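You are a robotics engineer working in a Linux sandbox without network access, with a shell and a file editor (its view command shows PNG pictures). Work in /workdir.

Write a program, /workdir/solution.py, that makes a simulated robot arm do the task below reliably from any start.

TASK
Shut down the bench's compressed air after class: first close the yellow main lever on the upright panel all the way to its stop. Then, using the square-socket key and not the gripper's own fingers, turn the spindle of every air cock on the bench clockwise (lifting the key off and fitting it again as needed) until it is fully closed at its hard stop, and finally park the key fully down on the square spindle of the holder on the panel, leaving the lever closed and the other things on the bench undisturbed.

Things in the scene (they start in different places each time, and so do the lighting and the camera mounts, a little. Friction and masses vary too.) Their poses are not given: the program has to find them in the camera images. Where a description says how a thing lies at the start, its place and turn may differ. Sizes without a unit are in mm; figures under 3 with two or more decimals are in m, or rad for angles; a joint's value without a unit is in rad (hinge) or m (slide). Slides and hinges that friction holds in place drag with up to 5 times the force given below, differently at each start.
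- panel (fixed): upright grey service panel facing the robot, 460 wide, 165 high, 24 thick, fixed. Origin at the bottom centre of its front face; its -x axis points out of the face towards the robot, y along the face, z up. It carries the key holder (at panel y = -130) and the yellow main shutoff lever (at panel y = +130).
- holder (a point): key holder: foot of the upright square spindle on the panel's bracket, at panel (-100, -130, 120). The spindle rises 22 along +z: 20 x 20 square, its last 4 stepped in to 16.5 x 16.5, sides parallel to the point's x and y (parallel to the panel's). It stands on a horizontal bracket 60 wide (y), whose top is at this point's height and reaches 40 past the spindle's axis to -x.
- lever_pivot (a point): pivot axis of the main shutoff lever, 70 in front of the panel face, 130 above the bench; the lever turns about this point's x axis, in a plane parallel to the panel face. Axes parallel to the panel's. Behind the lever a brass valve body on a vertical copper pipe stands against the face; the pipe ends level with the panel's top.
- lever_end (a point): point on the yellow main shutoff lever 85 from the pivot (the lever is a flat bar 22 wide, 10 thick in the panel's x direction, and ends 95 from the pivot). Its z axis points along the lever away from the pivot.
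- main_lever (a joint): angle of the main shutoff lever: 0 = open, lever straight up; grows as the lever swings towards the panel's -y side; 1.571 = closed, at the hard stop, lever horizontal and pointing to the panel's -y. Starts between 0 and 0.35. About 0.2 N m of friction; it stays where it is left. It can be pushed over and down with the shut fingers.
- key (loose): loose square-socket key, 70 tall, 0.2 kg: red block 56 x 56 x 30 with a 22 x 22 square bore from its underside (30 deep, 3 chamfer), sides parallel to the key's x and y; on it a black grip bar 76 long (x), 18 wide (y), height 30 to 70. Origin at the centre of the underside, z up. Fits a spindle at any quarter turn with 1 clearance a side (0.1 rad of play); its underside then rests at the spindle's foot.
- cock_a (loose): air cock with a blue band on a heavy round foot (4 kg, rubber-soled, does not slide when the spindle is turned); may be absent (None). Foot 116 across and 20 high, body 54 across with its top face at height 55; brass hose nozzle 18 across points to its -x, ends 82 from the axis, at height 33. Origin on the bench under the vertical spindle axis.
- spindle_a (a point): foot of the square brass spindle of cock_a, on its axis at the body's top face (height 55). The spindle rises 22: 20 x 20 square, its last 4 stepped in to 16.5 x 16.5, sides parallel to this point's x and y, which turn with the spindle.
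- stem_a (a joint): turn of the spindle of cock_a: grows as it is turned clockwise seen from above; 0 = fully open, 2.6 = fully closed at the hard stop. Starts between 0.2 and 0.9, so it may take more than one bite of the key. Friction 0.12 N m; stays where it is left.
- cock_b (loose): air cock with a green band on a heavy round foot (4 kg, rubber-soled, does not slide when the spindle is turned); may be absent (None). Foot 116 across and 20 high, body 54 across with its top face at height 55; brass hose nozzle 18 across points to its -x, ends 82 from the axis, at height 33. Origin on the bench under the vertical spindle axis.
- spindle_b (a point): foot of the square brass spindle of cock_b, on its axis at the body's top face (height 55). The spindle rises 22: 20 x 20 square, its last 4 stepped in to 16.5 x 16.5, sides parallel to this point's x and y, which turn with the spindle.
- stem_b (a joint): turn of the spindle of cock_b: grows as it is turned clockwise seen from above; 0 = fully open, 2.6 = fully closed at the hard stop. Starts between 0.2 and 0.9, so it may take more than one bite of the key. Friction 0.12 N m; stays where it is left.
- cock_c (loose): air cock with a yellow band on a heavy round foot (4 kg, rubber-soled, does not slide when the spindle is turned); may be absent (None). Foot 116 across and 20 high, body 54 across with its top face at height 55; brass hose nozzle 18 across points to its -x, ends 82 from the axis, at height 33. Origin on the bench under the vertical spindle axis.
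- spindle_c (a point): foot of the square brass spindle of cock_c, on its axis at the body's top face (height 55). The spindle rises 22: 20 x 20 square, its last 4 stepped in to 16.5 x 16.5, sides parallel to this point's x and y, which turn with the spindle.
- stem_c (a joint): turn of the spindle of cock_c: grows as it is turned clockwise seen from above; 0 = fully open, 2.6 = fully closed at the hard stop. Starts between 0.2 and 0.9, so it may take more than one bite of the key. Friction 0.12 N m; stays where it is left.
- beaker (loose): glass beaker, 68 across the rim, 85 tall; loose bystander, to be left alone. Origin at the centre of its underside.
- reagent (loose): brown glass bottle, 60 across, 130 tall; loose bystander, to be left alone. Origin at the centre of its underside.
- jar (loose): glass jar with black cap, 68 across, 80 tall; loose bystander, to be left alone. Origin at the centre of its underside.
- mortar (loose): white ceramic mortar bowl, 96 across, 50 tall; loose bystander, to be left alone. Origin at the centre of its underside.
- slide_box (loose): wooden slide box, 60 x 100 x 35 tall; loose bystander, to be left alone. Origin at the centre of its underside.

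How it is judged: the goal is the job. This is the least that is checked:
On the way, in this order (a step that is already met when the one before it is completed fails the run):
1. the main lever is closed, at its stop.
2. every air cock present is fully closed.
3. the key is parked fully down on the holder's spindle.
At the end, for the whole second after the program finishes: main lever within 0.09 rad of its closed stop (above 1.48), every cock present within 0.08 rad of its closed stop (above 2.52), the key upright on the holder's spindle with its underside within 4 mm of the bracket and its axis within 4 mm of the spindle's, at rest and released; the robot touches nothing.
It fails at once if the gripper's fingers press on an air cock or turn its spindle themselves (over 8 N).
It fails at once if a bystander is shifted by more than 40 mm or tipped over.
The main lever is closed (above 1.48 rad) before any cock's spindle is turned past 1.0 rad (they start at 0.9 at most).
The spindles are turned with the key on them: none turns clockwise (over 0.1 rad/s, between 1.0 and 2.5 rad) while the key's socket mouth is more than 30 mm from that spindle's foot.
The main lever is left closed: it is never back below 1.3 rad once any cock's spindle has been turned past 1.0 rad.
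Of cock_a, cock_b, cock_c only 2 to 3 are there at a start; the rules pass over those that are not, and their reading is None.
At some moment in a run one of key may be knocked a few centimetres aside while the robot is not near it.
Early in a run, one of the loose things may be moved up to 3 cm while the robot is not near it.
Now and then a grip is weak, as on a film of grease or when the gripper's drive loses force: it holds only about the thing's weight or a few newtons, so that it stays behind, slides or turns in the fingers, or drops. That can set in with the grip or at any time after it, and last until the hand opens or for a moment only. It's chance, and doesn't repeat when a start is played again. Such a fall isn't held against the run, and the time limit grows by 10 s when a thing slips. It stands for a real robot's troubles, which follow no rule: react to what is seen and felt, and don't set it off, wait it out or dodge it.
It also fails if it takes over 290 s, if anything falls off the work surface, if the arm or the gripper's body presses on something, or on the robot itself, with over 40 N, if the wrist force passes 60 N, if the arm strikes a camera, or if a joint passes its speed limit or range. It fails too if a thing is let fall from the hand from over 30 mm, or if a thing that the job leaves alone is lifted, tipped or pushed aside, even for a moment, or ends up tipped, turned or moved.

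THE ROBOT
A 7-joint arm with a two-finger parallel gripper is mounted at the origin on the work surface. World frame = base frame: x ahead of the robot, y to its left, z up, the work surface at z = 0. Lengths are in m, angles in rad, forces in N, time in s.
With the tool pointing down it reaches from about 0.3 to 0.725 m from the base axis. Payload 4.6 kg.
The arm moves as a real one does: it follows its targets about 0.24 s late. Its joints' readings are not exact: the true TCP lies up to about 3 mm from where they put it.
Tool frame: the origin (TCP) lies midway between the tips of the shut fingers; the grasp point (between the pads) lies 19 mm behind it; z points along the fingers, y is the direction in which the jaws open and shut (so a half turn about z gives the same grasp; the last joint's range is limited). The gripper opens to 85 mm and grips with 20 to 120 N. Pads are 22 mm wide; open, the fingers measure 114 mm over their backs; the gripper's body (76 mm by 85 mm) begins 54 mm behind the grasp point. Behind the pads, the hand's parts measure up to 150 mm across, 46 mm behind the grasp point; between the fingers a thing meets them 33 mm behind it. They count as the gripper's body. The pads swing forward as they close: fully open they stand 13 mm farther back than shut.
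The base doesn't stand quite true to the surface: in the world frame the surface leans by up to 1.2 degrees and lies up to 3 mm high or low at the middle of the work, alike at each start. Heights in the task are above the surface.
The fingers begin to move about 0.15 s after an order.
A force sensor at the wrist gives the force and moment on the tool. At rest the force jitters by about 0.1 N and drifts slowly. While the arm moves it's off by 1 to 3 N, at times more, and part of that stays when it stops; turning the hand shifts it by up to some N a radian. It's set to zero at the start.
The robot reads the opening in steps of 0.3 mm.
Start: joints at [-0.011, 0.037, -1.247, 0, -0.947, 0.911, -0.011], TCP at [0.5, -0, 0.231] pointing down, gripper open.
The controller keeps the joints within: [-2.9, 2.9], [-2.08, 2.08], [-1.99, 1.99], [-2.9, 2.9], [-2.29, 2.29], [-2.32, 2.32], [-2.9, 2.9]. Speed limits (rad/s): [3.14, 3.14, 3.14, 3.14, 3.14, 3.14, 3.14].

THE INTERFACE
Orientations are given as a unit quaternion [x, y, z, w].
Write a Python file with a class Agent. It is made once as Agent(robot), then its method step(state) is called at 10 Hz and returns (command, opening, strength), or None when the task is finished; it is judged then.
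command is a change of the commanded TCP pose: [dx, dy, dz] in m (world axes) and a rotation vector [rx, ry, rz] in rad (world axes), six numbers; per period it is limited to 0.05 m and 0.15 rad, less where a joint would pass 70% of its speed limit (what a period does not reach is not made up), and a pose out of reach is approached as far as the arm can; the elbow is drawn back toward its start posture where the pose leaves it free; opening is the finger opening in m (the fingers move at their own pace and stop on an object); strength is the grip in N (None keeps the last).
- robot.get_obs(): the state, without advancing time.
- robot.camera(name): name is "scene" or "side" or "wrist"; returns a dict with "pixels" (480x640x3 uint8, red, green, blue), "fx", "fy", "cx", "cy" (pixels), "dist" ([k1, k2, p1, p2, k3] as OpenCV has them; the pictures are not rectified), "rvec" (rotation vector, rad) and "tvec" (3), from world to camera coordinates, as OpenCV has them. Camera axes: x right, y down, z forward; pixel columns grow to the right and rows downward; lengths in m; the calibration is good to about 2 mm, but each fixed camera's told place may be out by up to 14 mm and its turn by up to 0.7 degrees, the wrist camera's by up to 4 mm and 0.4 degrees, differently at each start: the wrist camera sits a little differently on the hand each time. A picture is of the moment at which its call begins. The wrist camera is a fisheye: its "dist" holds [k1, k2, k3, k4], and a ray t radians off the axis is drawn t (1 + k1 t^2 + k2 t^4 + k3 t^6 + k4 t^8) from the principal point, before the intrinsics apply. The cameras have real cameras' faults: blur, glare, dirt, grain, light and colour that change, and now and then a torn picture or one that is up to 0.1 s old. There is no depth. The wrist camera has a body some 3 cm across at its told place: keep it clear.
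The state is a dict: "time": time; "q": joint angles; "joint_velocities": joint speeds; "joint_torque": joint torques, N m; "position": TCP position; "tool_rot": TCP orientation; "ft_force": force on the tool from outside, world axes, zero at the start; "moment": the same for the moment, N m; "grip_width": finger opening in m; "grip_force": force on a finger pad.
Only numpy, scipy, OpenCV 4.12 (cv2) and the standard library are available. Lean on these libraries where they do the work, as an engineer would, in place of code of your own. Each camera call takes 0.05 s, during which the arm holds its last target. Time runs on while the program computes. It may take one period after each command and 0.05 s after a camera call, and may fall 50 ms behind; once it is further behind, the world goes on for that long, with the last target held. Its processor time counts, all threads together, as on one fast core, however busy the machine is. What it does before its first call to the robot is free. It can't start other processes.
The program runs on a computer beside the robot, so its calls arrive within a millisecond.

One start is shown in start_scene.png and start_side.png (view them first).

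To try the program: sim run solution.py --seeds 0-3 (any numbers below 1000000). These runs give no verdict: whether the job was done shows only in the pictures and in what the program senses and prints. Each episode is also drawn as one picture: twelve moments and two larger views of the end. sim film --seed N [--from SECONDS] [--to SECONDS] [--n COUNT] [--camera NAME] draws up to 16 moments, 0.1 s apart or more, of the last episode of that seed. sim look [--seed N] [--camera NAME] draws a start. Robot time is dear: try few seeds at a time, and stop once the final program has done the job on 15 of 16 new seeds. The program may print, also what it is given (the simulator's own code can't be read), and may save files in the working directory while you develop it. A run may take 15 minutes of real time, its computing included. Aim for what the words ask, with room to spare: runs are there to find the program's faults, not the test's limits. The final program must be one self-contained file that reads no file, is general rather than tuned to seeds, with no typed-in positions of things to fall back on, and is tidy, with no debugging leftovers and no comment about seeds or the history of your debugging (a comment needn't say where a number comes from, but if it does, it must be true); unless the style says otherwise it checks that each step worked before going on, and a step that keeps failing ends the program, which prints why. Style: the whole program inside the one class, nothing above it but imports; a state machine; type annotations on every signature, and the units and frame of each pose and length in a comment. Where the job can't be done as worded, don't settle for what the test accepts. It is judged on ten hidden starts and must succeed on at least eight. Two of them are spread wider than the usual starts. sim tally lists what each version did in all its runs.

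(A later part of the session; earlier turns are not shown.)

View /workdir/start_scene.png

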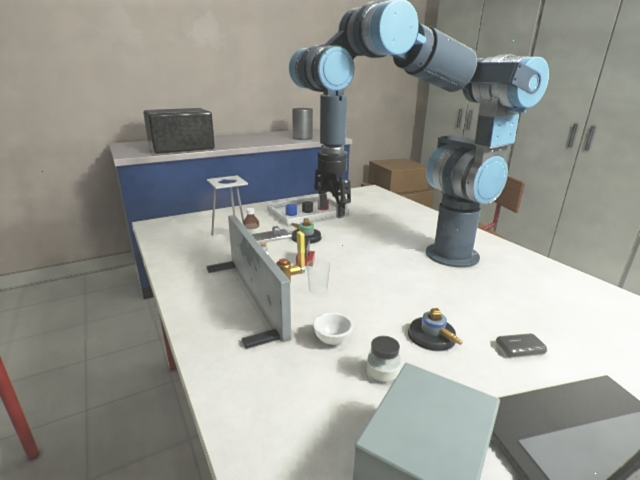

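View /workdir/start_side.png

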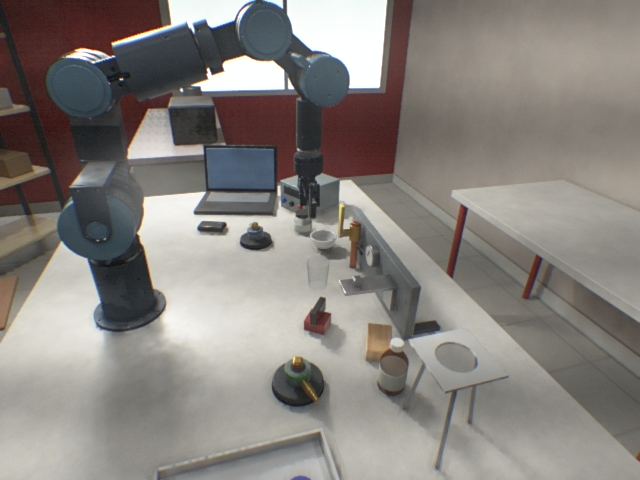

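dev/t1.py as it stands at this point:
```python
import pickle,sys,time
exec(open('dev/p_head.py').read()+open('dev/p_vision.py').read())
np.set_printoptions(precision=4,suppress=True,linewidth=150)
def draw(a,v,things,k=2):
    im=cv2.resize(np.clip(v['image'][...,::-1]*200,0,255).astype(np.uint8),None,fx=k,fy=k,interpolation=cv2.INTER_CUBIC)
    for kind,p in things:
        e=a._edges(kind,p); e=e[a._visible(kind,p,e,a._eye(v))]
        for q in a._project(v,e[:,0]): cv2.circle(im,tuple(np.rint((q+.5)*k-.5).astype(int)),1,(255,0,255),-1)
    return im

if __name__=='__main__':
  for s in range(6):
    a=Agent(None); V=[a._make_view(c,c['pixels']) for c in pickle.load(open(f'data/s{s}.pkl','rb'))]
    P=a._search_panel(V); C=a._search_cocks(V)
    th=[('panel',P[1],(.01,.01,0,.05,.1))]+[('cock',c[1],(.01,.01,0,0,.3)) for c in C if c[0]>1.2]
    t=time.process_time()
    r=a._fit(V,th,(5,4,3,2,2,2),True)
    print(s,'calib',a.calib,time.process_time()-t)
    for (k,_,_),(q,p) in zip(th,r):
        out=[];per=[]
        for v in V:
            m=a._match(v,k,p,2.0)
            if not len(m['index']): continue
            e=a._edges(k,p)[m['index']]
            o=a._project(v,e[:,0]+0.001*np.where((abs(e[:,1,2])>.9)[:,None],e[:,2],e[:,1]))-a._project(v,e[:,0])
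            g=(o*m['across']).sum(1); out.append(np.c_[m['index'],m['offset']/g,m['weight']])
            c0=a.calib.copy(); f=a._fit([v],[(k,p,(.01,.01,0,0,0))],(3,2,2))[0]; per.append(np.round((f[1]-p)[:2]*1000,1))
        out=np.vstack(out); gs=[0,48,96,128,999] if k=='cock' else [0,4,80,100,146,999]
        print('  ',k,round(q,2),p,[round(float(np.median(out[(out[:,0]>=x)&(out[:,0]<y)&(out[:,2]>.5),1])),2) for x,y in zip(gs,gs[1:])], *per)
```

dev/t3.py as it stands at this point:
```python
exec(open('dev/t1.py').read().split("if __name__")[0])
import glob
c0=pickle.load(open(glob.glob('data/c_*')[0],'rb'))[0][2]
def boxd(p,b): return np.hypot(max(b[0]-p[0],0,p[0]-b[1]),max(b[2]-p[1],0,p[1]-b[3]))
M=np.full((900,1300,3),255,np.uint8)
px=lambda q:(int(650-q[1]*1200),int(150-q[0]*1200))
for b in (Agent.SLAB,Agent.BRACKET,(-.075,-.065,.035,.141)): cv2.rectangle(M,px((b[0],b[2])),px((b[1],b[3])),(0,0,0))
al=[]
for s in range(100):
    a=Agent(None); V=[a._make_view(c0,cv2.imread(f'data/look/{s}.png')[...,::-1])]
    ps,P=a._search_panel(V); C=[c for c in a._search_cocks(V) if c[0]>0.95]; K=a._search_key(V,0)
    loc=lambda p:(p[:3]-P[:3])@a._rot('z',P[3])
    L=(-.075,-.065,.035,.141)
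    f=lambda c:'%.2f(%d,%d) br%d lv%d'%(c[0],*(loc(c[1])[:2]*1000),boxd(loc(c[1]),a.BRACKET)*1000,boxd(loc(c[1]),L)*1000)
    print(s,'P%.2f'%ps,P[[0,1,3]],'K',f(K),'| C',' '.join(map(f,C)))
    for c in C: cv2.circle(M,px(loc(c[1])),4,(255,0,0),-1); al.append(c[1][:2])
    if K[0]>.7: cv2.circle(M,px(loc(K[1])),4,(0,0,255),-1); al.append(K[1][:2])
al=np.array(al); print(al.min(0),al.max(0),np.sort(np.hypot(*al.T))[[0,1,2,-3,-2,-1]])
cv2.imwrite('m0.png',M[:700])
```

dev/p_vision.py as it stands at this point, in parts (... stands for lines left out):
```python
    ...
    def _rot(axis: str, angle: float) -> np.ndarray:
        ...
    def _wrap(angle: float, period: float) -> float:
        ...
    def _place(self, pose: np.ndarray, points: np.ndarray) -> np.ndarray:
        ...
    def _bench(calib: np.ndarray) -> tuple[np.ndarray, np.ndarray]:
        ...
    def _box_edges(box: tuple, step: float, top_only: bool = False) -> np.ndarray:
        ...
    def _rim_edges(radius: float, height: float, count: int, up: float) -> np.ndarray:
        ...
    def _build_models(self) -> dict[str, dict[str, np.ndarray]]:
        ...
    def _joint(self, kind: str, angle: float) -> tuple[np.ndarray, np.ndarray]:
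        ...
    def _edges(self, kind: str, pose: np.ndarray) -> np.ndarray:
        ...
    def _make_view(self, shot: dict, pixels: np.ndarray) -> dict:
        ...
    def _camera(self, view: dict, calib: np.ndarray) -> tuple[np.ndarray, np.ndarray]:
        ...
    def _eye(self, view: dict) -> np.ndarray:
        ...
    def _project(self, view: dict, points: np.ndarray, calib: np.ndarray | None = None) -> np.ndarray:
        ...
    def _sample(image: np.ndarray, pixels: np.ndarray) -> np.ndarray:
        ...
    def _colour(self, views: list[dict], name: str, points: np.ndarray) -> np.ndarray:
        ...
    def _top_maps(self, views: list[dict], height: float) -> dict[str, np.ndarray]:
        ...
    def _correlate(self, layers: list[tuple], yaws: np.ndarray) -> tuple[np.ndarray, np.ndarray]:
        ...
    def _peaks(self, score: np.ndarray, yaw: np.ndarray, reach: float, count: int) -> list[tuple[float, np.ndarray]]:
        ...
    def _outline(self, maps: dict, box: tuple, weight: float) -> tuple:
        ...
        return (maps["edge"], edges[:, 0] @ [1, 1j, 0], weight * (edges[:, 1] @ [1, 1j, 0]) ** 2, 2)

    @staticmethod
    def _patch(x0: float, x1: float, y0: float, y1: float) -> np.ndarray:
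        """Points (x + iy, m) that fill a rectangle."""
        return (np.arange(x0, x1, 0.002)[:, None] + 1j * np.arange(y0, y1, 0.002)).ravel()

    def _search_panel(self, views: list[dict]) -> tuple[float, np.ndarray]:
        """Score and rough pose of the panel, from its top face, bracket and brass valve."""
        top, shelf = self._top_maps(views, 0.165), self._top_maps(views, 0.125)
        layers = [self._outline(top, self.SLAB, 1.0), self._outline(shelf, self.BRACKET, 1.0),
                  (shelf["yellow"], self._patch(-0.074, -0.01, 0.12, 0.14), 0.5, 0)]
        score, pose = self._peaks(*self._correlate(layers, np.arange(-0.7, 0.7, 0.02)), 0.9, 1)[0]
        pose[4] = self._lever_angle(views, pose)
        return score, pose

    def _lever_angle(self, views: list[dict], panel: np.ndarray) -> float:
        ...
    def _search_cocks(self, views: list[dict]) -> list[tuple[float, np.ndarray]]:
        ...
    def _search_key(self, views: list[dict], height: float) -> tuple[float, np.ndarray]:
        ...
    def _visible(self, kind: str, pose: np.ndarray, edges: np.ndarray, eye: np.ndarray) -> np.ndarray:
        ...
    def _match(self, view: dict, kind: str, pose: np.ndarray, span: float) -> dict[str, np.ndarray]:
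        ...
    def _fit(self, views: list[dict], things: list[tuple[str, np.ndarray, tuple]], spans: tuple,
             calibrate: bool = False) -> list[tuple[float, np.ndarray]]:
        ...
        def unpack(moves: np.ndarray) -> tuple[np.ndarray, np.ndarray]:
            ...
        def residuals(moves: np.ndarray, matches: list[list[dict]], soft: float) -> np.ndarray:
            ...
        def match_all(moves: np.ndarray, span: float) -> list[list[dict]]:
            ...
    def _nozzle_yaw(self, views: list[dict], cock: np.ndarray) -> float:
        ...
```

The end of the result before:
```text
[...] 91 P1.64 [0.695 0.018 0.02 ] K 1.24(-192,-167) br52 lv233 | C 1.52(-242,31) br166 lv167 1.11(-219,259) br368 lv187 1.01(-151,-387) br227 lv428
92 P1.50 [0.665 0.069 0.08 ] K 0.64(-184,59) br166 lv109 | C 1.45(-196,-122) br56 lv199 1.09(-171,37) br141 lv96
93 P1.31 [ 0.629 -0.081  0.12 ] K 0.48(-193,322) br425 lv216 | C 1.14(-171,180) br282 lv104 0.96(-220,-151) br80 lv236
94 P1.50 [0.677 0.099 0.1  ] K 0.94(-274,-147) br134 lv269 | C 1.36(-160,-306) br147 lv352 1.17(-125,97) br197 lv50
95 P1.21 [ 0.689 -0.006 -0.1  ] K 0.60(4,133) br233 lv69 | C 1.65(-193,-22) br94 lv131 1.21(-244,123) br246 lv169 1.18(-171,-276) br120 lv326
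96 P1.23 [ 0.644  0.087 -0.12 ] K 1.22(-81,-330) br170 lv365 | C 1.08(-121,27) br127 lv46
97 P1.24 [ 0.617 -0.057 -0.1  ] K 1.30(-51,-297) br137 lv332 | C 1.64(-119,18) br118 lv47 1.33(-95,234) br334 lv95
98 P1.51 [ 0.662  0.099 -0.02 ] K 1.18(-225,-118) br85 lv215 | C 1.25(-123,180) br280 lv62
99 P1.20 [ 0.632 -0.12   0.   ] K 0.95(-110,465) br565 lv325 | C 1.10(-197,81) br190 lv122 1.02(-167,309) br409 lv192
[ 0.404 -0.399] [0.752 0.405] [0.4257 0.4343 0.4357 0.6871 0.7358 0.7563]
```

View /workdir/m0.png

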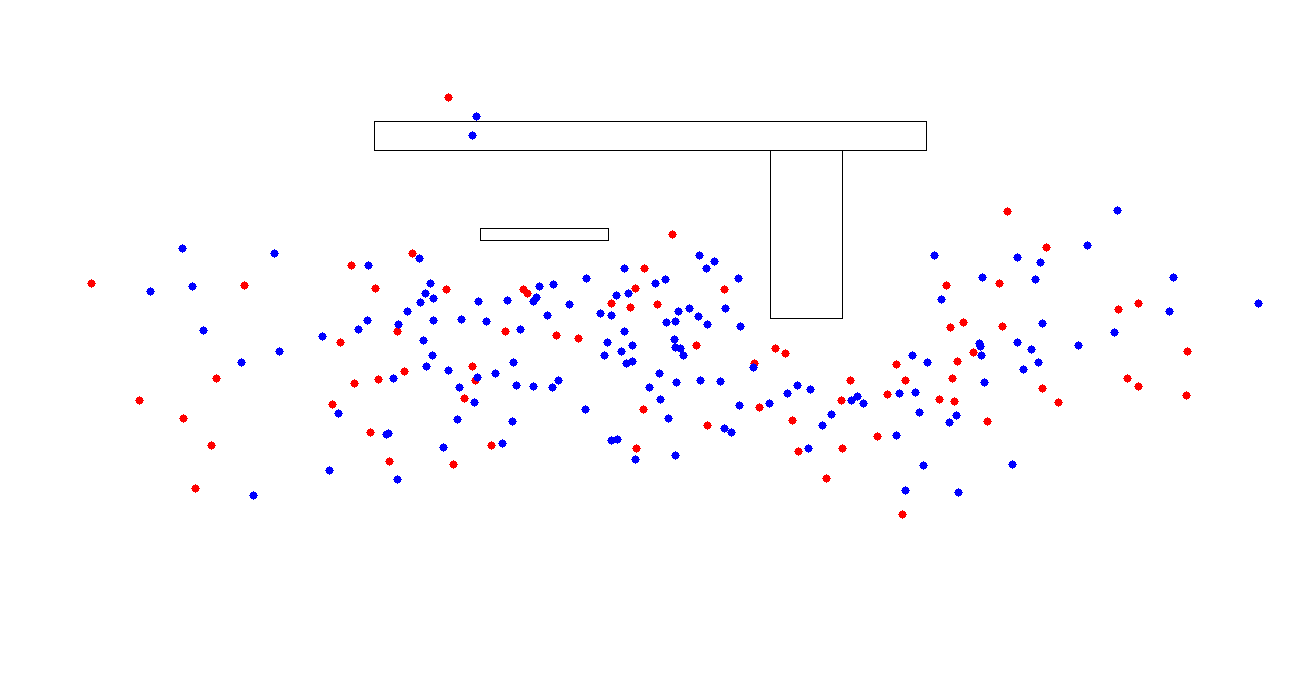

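```bash
cd /workdir; cat > dev/t4.py <<'E'
exec(open('dev/t1.py').read().split("if __name__")[0])
import glob
c0=pickle.load(open(glob.glob('data/c_*')[0],'rb'))[0][2]
T=[]
for s in range(100):
    a=Agent(None); V=[a._make_view(c0,cv2.imread(f'data/look/{s}.png')[...,::-1])]
    ps,P=a._search_panel(V)
    r,c=np.indices((170,170))*0.0016
    pts=a._place(P,np.dstack([0.0-r,0.006-c,np.full(r.shape,.04)]))
    im=np.clip(a._sample(V[0]['image'],a._project(V[0],pts))[...,::-1]*200,0,255).astype(np.uint8).copy()
    cv2.rectangle(im,(66,0),(104,88),(255,0,255)); cv2.putText(im,str(s),(2,165),0,.5,(0,0,255),2); T.append(im)
cv2.imwrite('m0.png',np.vstack([np.hstack(T[i*10:i*10+10]) for i in range(10)]))
E
OMP_NUM_THREADS=1 OPENBLAS_NUM_THREADS=1 python3 dev/t4.py
```

View /workdir/m0.png

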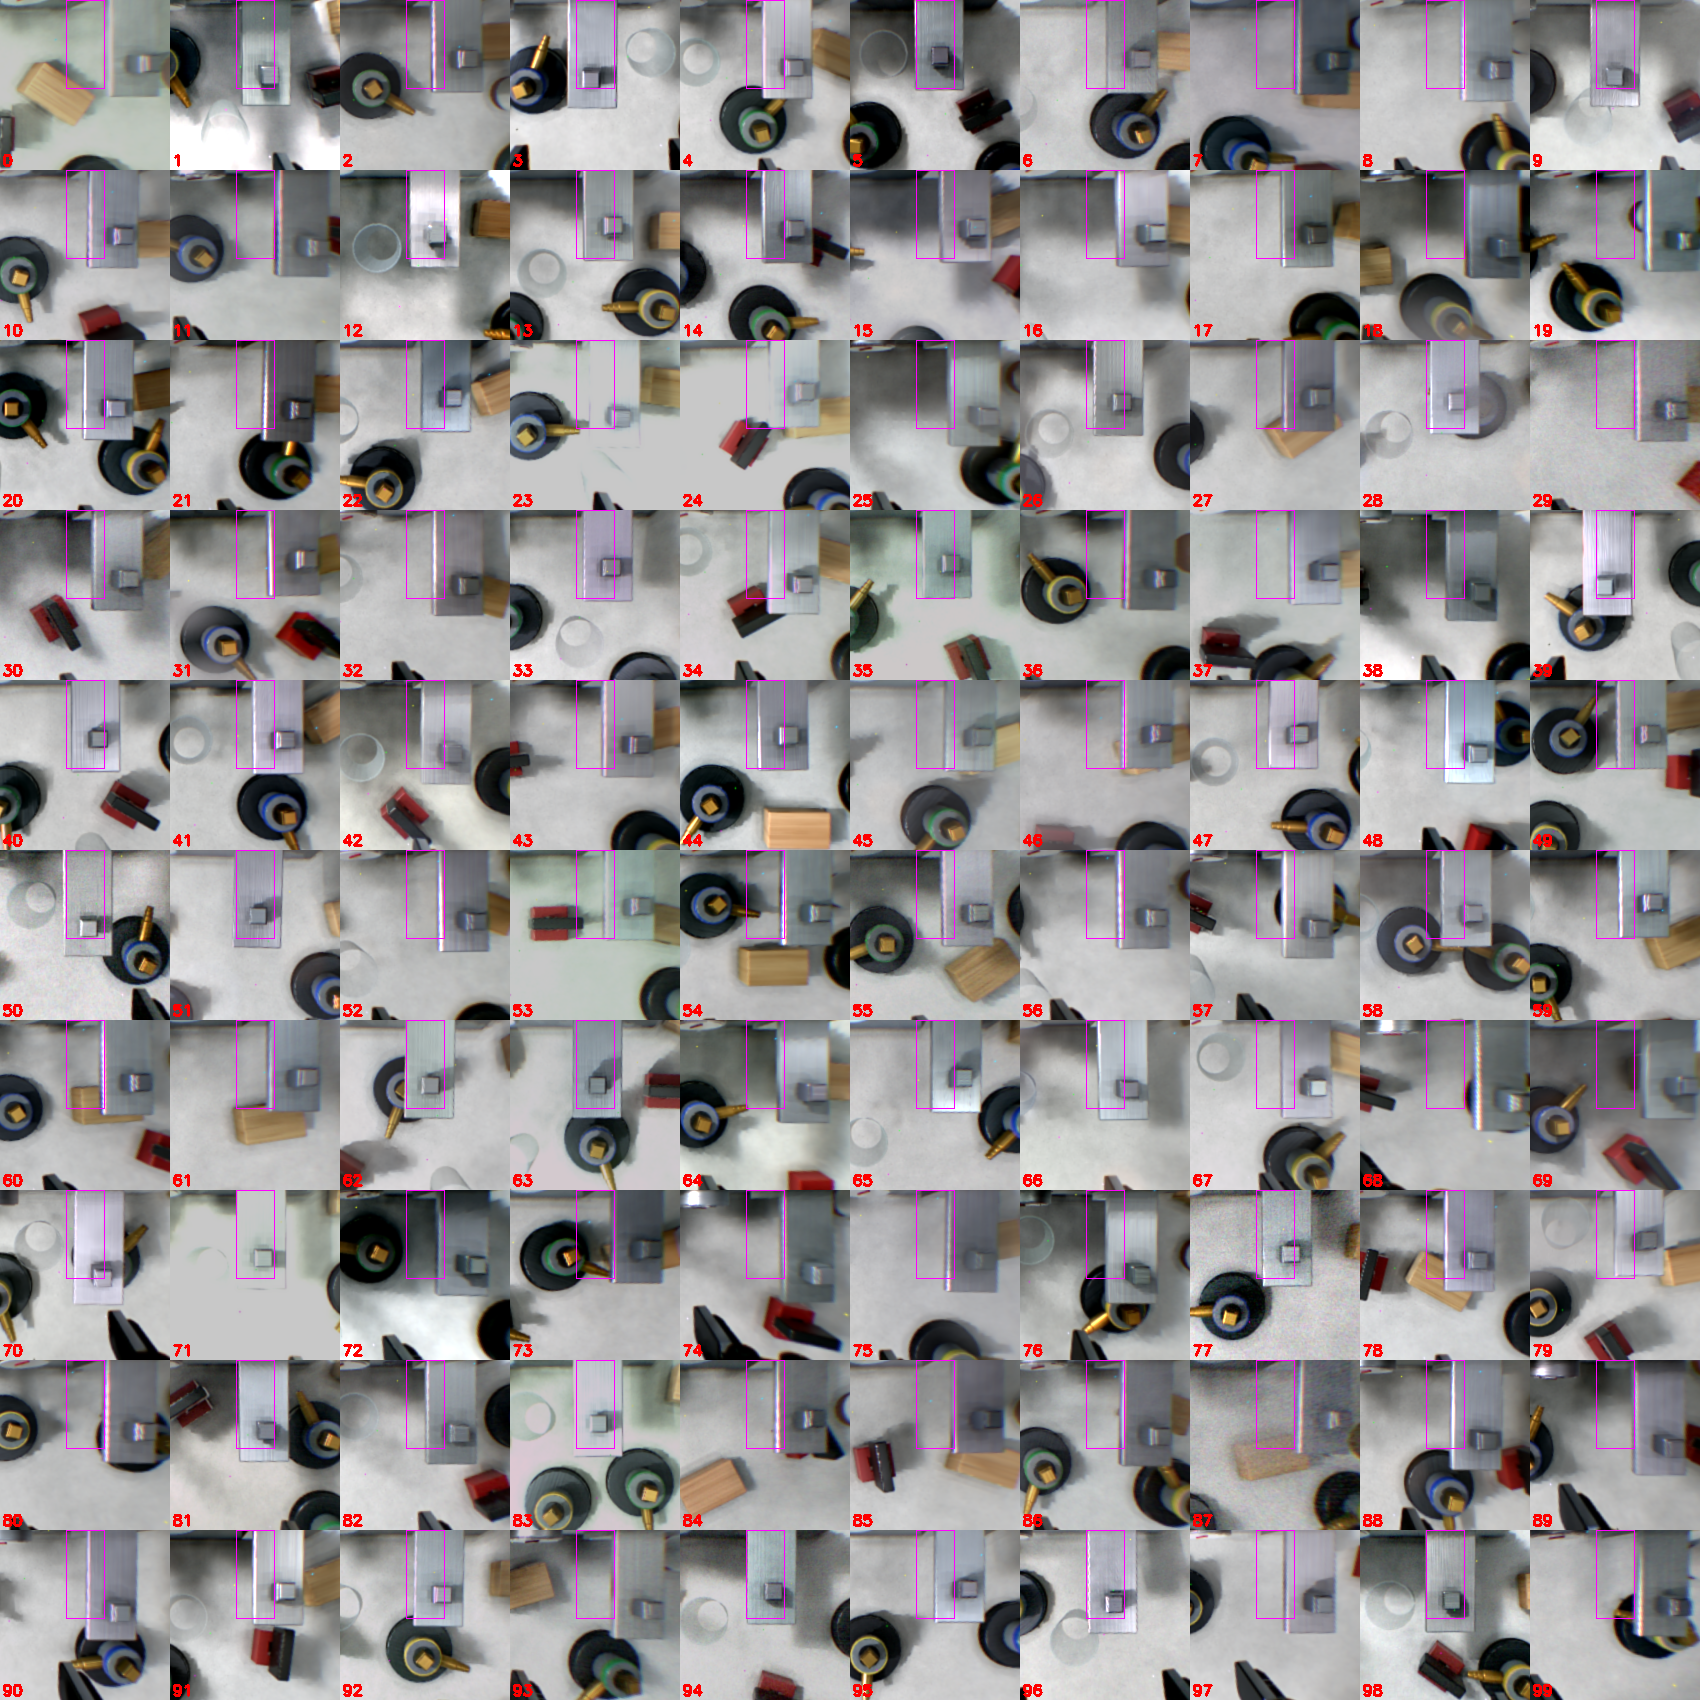

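```bash
cd /workdir; cat > dev/p_head.py <<'E'
from collections import Counter
from collections.abc import Generator
from itertools import product
from typing import Any

import cv2
import numpy as np
from scipy import fft, ndimage
from scipy.optimize import least_squares
from scipy.spatial.transform import Rotation


class Agent:
    """Closes the main lever, closes every air cock with the key, and parks the key.

    A state machine: each state is a generator method that yields once per control period and
    returns the name of the next state.

    Lengths are in m, angles in rad, forces in N, torques in N m, times in s. Frames:
    - world: the robot's base frame.
    - bench: the world frame leaned and raised so that the work surface is z = 0.
    - hand: origin at the TCP, z back up the fingers, y along the jaws' travel, x to the camera.
    - panel, cock, key: as in the task; the holder's frame is the panel's moved to HOLDER.
    A thing's pose is (x, y, z, yaw, joint) in the bench frame, where joint is the lever's angle,
    the stem's turn, or the key's pitch in the fingers. A hand pose is (x, y, z, yaw, pitch, roll)
    in the bench frame; with pitch = roll = 0 the fingers point straight down.
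    """

    # Boxes as (x0, x1, y0, y1, z0, z1), m. In the panel frame:
    SLAB = (0.0, 0.024, -0.23, 0.23, 0.0, 0.165)
    BRACKET = (-0.14, 0.0, -0.16, -0.10, 0.113, 0.12)
    FITTINGS = ((-0.11, -0.09, -0.14, -0.12, 0.12, 0.142),  # holder spindle
                (-0.04, 0.0, -0.135, -0.125, 0.0, 0.113),  # bracket's brace
                (-0.075, -0.065, 0.035, 0.145, 0.119, 0.141),  # closed lever
                (-0.08, -0.04, 0.118, 0.142, 0.118, 0.142),  # lever's shaft
                (-0.042, 0.0, 0.11, 0.15, 0.0, 0.165),  # valve and pipe
                (-0.024, 0.0, -0.03, 0.03, 0.08, 0.15))  # pressure gauge
    LEVER = (-0.005, 0.005, -0.011, 0.011, 0.025, 0.095)  # upright, from the pivot
    # In the key frame:
    KEY_BLOCK = (-0.028, 0.028, -0.028, 0.028, 0.0, 0.03)
    KEY_BAR = (-0.038, 0.038, -0.009, 0.009, 0.03, 0.07)

    PIVOT = np.array([-0.07, 0.13, 0.13])  # m, panel frame
    HOLDER = np.array([-0.10, -0.13, 0.12])  # m, panel frame
    SEAT = 0.055  # m above the bench, foot of a cock's spindle
    SPINDLE = 0.022  # m, height of a spindle
    STEM_STOP = 2.6  # rad
    PLAY = 0.1  # rad that the key turns on a spindle, from its middle, before it drives it
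    QUARTER = np.pi / 2  # rad

    CAMERA_OFFSET = np.array([0.078, -0.0075, 0.0])  # m, hand frame, seen from above
    WRIST_RANGE = 2.75  # rad of hand yaw to either side of the arm's plane
    GRIP_HEIGHT = 0.044  # m of the TCP above the key's underside
    GRIP_FORCE = 100.0  # N
    HIGH = 0.29  # m, TCP height (bench frame) that clears everything, the open lever too
    # Hand poses (x, y, yaw; m, rad, bench frame) from which the bench is surveyed.
    SURVEY = ((0.48, 0.0, 0.0), (0.48, 0.0, 1.5), (0.42, 0.24, 0.3), (0.36, 0.0, 0.0),
              (0.42, -0.24, -0.3), (0.48, 0.0, -1.5))

    # Spread of the calibration: camera shift (m) and turn (rad) in the camera frame, and the
    # bench's lean about world x and y (rad) and its height (m).
    CALIB_SIGMA = np.array([0.002] * 3 + [0.004] * 3 + [0.01, 0.01, 0.002])
    CELL = 0.003  # m, side of a cell of the top-down maps
    MAP_ORIGIN = complex(0.17, -0.576)  # m, bench x + iy of the maps' first cell
    MAP_SHAPE = (240, 384)  # cells along bench x and y

    MAX_FAULTS = 4  # of one kind in a row, after which the program gives up

    def __init__(self, robot: Any) -> None:
        self.robot = robot
        self.models = self._build_models()
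        self.states = {"survey": self._survey, "close_lever": self._close_lever, "find_key": self._find_key,
                       "grasp_key": self._grasp_key, "check_key": self._check_key, "set_down": self._set_down,
                       "look_at_cock": self._look_at_cock, "fit_key": self._fit_key, "turn": self._turn,
                       "park_key": self._park_key, "check_end": self._check_end}
        self.machine = self._run()
        self.faults: Counter = Counter()
        self.obs: dict = {}
        self.calib = np.zeros(9)  # laid out as CALIB_SIGMA
        self.sent: tuple[np.ndarray, np.ndarray] | None = None  # commanded TCP place (m) and rotation, world frame
        self.target = np.zeros(6)  # commanded hand pose
        self.opening = 0.085  # m
        self.tare = np.zeros(6)  # force (N) and moment (N m) out of contact, world axes
        self.views: list[dict] = []  # of the survey
        self.panel: np.ndarray | None = None  # pose
        self.obstacles = np.zeros((0, 3))  # m, bench frame, points on what stands tall
        self.cocks: list[dict] = []
        self.key = np.zeros(5)  # pose at which the key was last seen standing
        self.grip: np.ndarray | None = None  # the held key's pose in the hand frame

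    def step(self, state: dict) -> tuple[np.ndarray, float, float] | None:
        """Run the machine for a period; gives the TCP's change of pose (m, rad, world frame)."""
        self.obs = state
        if self.sent is None:
            self._resync()
        if next(self.machine, "finished") == "finished":
            return None
        bench_rot, bench_shift = self._bench(self.calib)
        place = bench_rot @ self.target[:3] + bench_shift
        rot = bench_rot @ self._hand_rot(self.target) * [1, -1, -1]
        command = np.r_[place - self.sent[0], Rotation.from_matrix(rot @ self.sent[1].T).as_rotvec()]
        self.sent = place, rot
        return command, self.opening, self.GRIP_FORCE

E
cat > dev/p_ctrl.py <<'E'
    # ------------------------------------------------------------------ the machine

    def _run(self) -> Generator:
        """Go from state to state until the job is done or a step keeps failing."""
        state = "survey"
        try:
            while state != "done":
                state = yield from self.states[state]()
        except RuntimeError as reason:
            print(f"Gave up in state {state} at {self.obs['time']:.0f} s: {reason}")

    def _fault(self, what: str) -> None:
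        """Note that a step failed; ends the program if it keeps failing."""
        self.faults[what] += 1
        print(f"{self.obs['time']:.0f} s: {what}")
        if self.faults[what] >= self.MAX_FAULTS:
            raise RuntimeError(f"{what}, {self.MAX_FAULTS} times")

    def _survey(self) -> Generator:
        """Look over the bench, calibrate the wrist camera, and find the panel and the cocks."""
        yield from self._move(self._lifted(self.HIGH))
        self.views, self.panel = [], None
        for x, y, yaw in self.SURVEY:
            yield from self._move(np.array([x, y, self.HIGH, yaw, 0.0, 0.0]))
            self.views.append((yield from self._look()))
        self.panel = self._search_panel(self.views)
        found = self._search_cocks(self.views)
        things = [("panel", self.panel, (0.01, 0.01, 0, 0.05, 0.1))]
        things += [("cock", pose, (0.01, 0.01, 0, 0, 0.3)) for score, pose in found if score > 1.2]
        support, self.panel = self._fit(self.views, things, (5, 4, 3, 2, 2, 2), calibrate=True)[0]
        self._resync()
        self.cocks = []
        for score, pose in found:
            fit, pose = self._fit(self.views, [("cock", pose, (0.01, 0.01, 0, 0, 0.3))], (4, 3, 2))[0]
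            if fit < 0.65 and score > 0.6 and fit > 0.38:
                fit, pose = yield from self._measure_cock(pose, self.HIGH)
            if fit >= 0.55 and all(np.linalg.norm(pose[:2] - cock["pose"][:2]) > 0.1 for cock in self.cocks):
                self.cocks.append({"pose": pose, "status": "open", "turned": 0.0})
        if support < 0.5 or not 2 <= len(self.cocks) <= 3:
            self._fault("the survey did not show the panel and two or three cocks")
            return "survey"
        self._map_obstacles()
        return "close_lever"

    def _close_lever(self) -> Generator:
        """Push the lever over and down with the shut fingers until the stop is felt."""
        self.opening = 0.0
        start = self._lever_pose(self.panel[4] - 0.25)
        yield from self._travel(start, self.HIGH - 0.02)
        yield from self._move(start, 0.1)
        self._zero_force()
        angle, drag = self.panel[4] - 0.25, []
        while angle < 1.72:
            push = np.linalg.norm(self._force())
            if 0.9 < angle < 1.4:
                drag.append(push)
            if push > (np.median(drag) + 10.0 if angle >= 1.4 else 35.0):
                break
            angle += 0.045 if angle < 1.38 else 0.007
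            self.target = self._lever_pose(angle)
            yield
        yield from self._move(self._lifted(0.2))
        lever = self._place(self.panel, self.PIVOT + [-0.13, -0.05, 0.0])
        yield from self._move(np.r_[lever[:2], 0.2, self.target[3], 0.0, 0.0])
        view = yield from self._look()
        self.panel[4] = self._lever_angle([view], self.panel)
        self.panel[4] = self._fit([view], [("panel", self.panel, (0, 0, 0, 0, 0.1))], (3, 2))[0][1][4]
        if not (1.48 < angle < 1.72 and self.panel[4] > 1.45):
            self._fault("the lever did not reach its stop")
            return "close_lever"
        return "find_key"

    def _find_key(self) -> Generator:
        return "done"
E
cat > dev/p_motion.py <<'E'
    # ------------------------------------------------------------------ motion

    def _hand_rot(self, pose: np.ndarray) -> np.ndarray:
        """Rotation from the hand frame into the bench frame, for a hand pose."""
        return self._rot("z", pose[3]) @ self._rot("y", pose[4]) @ self._rot("x", pose[5])

    def _measured(self) -> np.ndarray:
        """The hand pose that the joints' readings give."""
        bench_rot, bench_shift = self._bench(self.calib)
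        rot = bench_rot.T @ Rotation.from_quat(self.obs["tool_rot"]).as_matrix() * [1, -1, -1]
        angles = Rotation.from_matrix(rot).as_euler("ZYX")
        angles[0] = self.target[3] + self._wrap(angles[0] - self.target[3], 2 * np.pi)
        return np.r_[(self.obs["position"] - bench_shift) @ bench_rot, angles]

    def _resync(self) -> None:
        """Take the measured pose of the resting, unloaded arm for the commanded one."""
        self.sent = np.array(self.obs["position"]), Rotation.from_quat(self.obs["tool_rot"]).as_matrix()
        self.target = self._measured()

    def _zero_force(self) -> None:
        """Take the present force and moment for those out of contact."""
        self.tare = np.r_[self.obs["ft_force"], self.obs["moment"]]

    def _force(self) -> np.ndarray:
        """Contact force on the tool (N, world axes)."""
        return self.obs["ft_force"] - self.tare[:3]

    def _torque(self) -> float:
        """Contact moment (N m) about the vertical; positive when it resists a clockwise turn."""
        return float(self.obs["moment"][2] - self.tare[5])

    def _lifted(self, height: float) -> np.ndarray:
        """The commanded hand pose, raised to height (m, bench frame) if it is lower."""
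        return np.r_[self.target[:2], max(height, self.target[2]), self.target[3:]]

    def _wait(self, periods: int) -> Generator:
        """Hold the target for some control periods."""
        for _ in range(periods):
            yield

    def _move(self, goal: np.ndarray, speed: float = 0.22, settle: bool = True) -> Generator:
        """Move in a line to a hand pose at a mean speed (m/s); backs off and gives False on a bump."""
        start, change = self.target.copy(), goal - self.target
        seconds = max(np.linalg.norm(change[:3]) / speed, abs(change[3]) / 0.8, abs(change[4:]).max() / 0.4)
        periods = int(np.ceil(seconds * 10)) + 2
        before, passed = np.array(self.obs["ft_force"]), [start] * 6
        for period in range(1, periods + (7 if settle else 1)):
            self.target = start + change * (0.5 - 0.5 * np.cos(np.pi * min(period / periods, 1.0)))
            passed.append(self.target)
            yield
            if np.linalg.norm(self.obs["ft_force"]) > max(np.linalg.norm(before), 3.0) + 12.0:
                self.target = passed[-7]
                yield from self._wait(6)
                return False
        return True

    def _travel(self, goal: np.ndarray, height: float) -> Generator:
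        """Rise to height (m, bench frame), cross over to above a hand pose, and stay at that height."""
        if self.target[2] < height - 0.001:
            yield from self._move(self._lifted(height), settle=False)
        yield from self._move(np.r_[goal[:2], height, goal[3:]])

    def _look(self) -> Generator:
        """A wrist view from where the hand rests: the median of three pictures."""
        yield
        shots = [self.robot.camera("wrist") for _ in range(3)]
        first, second, third = (shot["pixels"] for shot in shots)
        median = np.maximum(np.minimum(first, second), np.minimum(np.maximum(first, second), third))
        return self._make_view(shots[-1], median)

    def _lever_pose(self, angle: float) -> np.ndarray:
        """Hand pose at which the shut fingers' tip touches the lever when it stands at angle (rad)."""
        touch = self.PIVOT + self._rot("x", angle) @ [0.0, 0.011, 0.072] + [0.0, 0.01, 0.0]
        return np.r_[self._place(self.panel, touch), self.panel[3], 0.0, 0.0]

E
python3 - <<'E'
s=open('/workdir/dev/p_vision.py').read()
s=s.replace('''def _search_panel(self, views: list[dict]) -> tuple[float, np.ndarray]:
        """Score and rough pose''','''def _search_panel(self, views: list[dict]) -> np.ndarray:
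        """Rough pose''').replace('''score, pose = self._peaks(*self._correlate(layers, np.arange(-0.7, 0.7, 0.02)), 0.9, 1)[0]
        pose[4] = self._lever_angle(views, pose)
        return score, pose''','''pose = self._peaks(*self._correlate(layers, np.arange(-0.5, 0.5, 0.02)), 0.9, 1)[0][1]
        pose[4] = self._lever_angle(views, pose)
        return pose''')
open('/workdir/dev/p_vision.py','w').write(s)
E
cat > dev/exp1.txt <<'E'

class Dev(Agent):
    pass
E
cat > dev/exp1_tail.py <<'E'

import pickle,time
class Agent(Agent):
    def __init__(s,robot):
        for n in "_grasp_key _check_key _set_down _look_at_cock _fit_key _turn _park_key _check_end".split(): setattr(s,n,None)
        super().__init__(robot); s.log=[]; s.shots=[]; s.tag=''
    def _map_obstacles(s): pass
    def _make_view(s,shot,px):
        s.shots.append(dict(shot,pixels=px,obs=s.obs,hand=s._measured(),calib=s.calib.copy(),tag=s.tag)); return super()._make_view(shot,px)
    def step(s,st):
        r=super().step(st); s.log.append((st['time'],s.tag,s.target.copy(),s._measured(),np.r_[st['ft_force'],st['moment']],st['grip_width'],st['grip_force']))
        if r is None: pickle.dump((s.shots,s.log),open('/workdir/data/e1.pkl','wb'))
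        return r
    def _find_key(s):
        print('panel',s.panel,s.calib,s.cocks)
        s.tag='key'; s.opening=0.045
        _,k=s._search_key(s.views[2:],0); k[3]=s._wrap(k[3],np.pi)
        yield from s._travel(np.r_[k[:3]-s._rot('z',k[3])@s.CAMERA_OFFSET,k[3],0,0],0.2)
        v=yield from s._look()
        q,k=s._fit([v],[('key',k,(.01,.01,0,.1,0))],(6,4,3,2,2))[0]; print('key',q,k)
        g=np.r_[k[:2],s.GRIP_HEIGHT,k[3],0,0]
        yield from s._travel(g,0.2); yield from s._move(g,0.12); yield from s._look()
        s.tag='close'; s.opening=0; yield from s._wait(10); yield from s._look()
        s.tag='lift'; yield from s._move(s._lifted(0.2)); yield from s._look()
        for n in('side','scene'): s.shots.append(dict(s.robot.camera(n),tag=n,hand=s._measured(),calib=s.calib))
        for c in s.cocks[::-1]:
            p=c['pose']; s.tag='cock'
            yield from s._travel(np.r_[p[:3]-s._rot('z',1.2)@s.CAMERA_OFFSET,1.2,0,0],0.2)
            v=yield from s._look()
            p[3]=s._nozzle_yaw([v],p)
            r=[s._fit([v],[('cock',np.r_[p[:4],a],(.01,.01,0,0,.3))],(3,2,2,1.5))[0] for a in np.arange(4)*np.pi/8]
            print(p,r); p=max(r,key=lambda x:x[0])[1]
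        yaw=1.4+s._wrap(p[3]-p[4]-1.4,np.pi/2)
        g=np.r_[p[:2],0.083+s.GRIP_HEIGHT,yaw,0,0]
        yield from s._travel(g,0.2); yield from s._move(g,0.1); s._zero_force(); s.tag='insert'
        while s._force()[2]<5 and s.target[2]>0.09:
            s.target[2]-=0.0006; s.target[:2]+=np.clip(s._force()[:2]*3e-5,-3e-4,3e-4); yield
        yield from s._wait(6)
        s.target[2]=s._measured()[2]+0.0015; yield from s._wait(6); yield from s._look(); s.tag='turn'
        t=0
        while s._torque()<0.95 and t<2.8:
            d=0.06 if t<2.6-p[4]-0.2 else 0.015
            t+=d; s.target[3]-=d; s.target[:2]+=np.clip(s._force()[:2]*3e-5,-3e-4,3e-4); yield
        yield from s._wait(6); print('turned',t,p[4])
        s.tag='back'; s.target[3]=s._measured()[3]+0.08; yield from s._wait(8)
        s.tag='up'; yield from s._move(s._lifted(0.2),0.06)
        yield from s._travel(np.r_[p[:3]-s._rot('z',s.target[3])@s.CAMERA_OFFSET,s.target[3],0,0],0.2)
        v=yield from s._look()
        print([s._fit([v],[('cock',np.r_[p[:4],2.6+a],(.01,.01,0,0,.3))],(3,2,2,1.5))[0] for a in (-.2,0,.2)])
        return 'done'
E
cat dev/p_head.py dev/p_ctrl.py dev/p_motion.py dev/p_vision.py dev/exp1_tail.py > dev/exp1.py; sim run dev/exp1.py --seeds 4
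cat > dev/showlog.py <<'E'
import pickle,sys,numpy as np
np.set_printoptions(precision=2,suppress=True,linewidth=200,floatmode='fixed')
sh,log=pickle.load(open(sys.argv[1],'rb'))[:2]
a,b=float(sys.argv[2]),float(sys.argv[3]); k=int(sys.argv[4]) if len(sys.argv)>4 else 1
for t,tag,T,M,F,w,gf in log[::k]:
    if a<=t<=b: print('%.1f %s T %.1f %.1f %.1f %.3f | M %.1f %.1f %.1f %.3f | F %.1f %.1f %.1f  %.2f %.2f %.2f | %.1f %.0f'%(t,tag,*(T[:3]*1000),T[3],*(M[:3]*1000),M[3],*F,w*1000,gf))
E
```

```text
seed 4: ran (66.57 s, 1.32 s of it while the program computed)
  peaks (forces smoothed over 0.04 s; joint_speed as a share of its limit): {'wrist_N': 38.72, 'joint_speed': 0.49}
  printed:
    panel [0.65281311 0.02697548 0.         0.04475271 1.53156683] [ 2.50685020e-03 -1.51279404e-03 -5.97323358e-06 -2.97530769e-03
     -5.58158272e-03  1.11132119e-03 -7.94718275e-03  7.18393478e-04
     -4.65941737e-04] [{'pose': array([ 0.45637008, -0.09375307,  0.        ,  0.        , -0.29772839]), 'status': 'open', 'turned': 0.0}, {'pose': array([ 0.42282718, -0.31580811,  0.        ,  0.        , -0.11502926]), 'status': 'open', 'turned': 0.0}]
    key 0.9098415137970284 [0.48520403 0.16308955 0.         1.50022028 0.        ]
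    [ 0.42282718 -0.31580811  0.          2.84       -0.11502926] [(np.float64(0.8846687981397798), array([ 0.42258536, -0.31620193,  0.        ,  2.84      ,  0.41276536])), (np.float64(0.888675748416693), array([ 0.42258505, -0.31621389,  0.        ,  2.84      ,  0.49157012])), (np.float64(0.8789255323976574), array([ 0.42258874, -0.31621404,  0.        ,  2.84      ,  0.56738643])), (np.float64(0.855977876056539), array([ 0.42259659, -0.31622739,  0.        ,  2.84      ,  0.83437667]))]
    [ 0.45637008 -0.09375307  0.          2.38       -0.29772839] [(np.float64(0.8809677611409438), array([ 0.45625782, -0.09417278,  0.        ,  2.38      ,  0.41315924])), (np.float64(0.9001645908718652), array([ 0.45628647, -0.09412823,  0.        ,  2.38      ,  0.47680315])), (np.float64(0.8898803596523138), array([ 0.45632697, -0.09414196,  0.        ,  2.38      ,  0.61387524])), (np.float64(0.8312986466185291), array([ 0.45631929, -0.09431089,  0.        ,  2.38      ,  0.88144316]))]
    turned 2.340000000000004 0.4768031479329348
    [(np.float64(0.9012100503291234), array([ 0.45628414, -0.09365037,  0.        ,  2.38      ,  2.52388815])), (np.float64(0.9111639501729815), array([ 0.45629239, -0.09364305,  0.        ,  2.38      ,  2.57232501])), (np.float64(0.8913726489806529), array([ 0.45629225, -0.09365375,  0.        ,  2.38      ,  2.62298066]))]
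seed 4 drawn, picture: /workdir/pics/film_8_4.png
1 run
```

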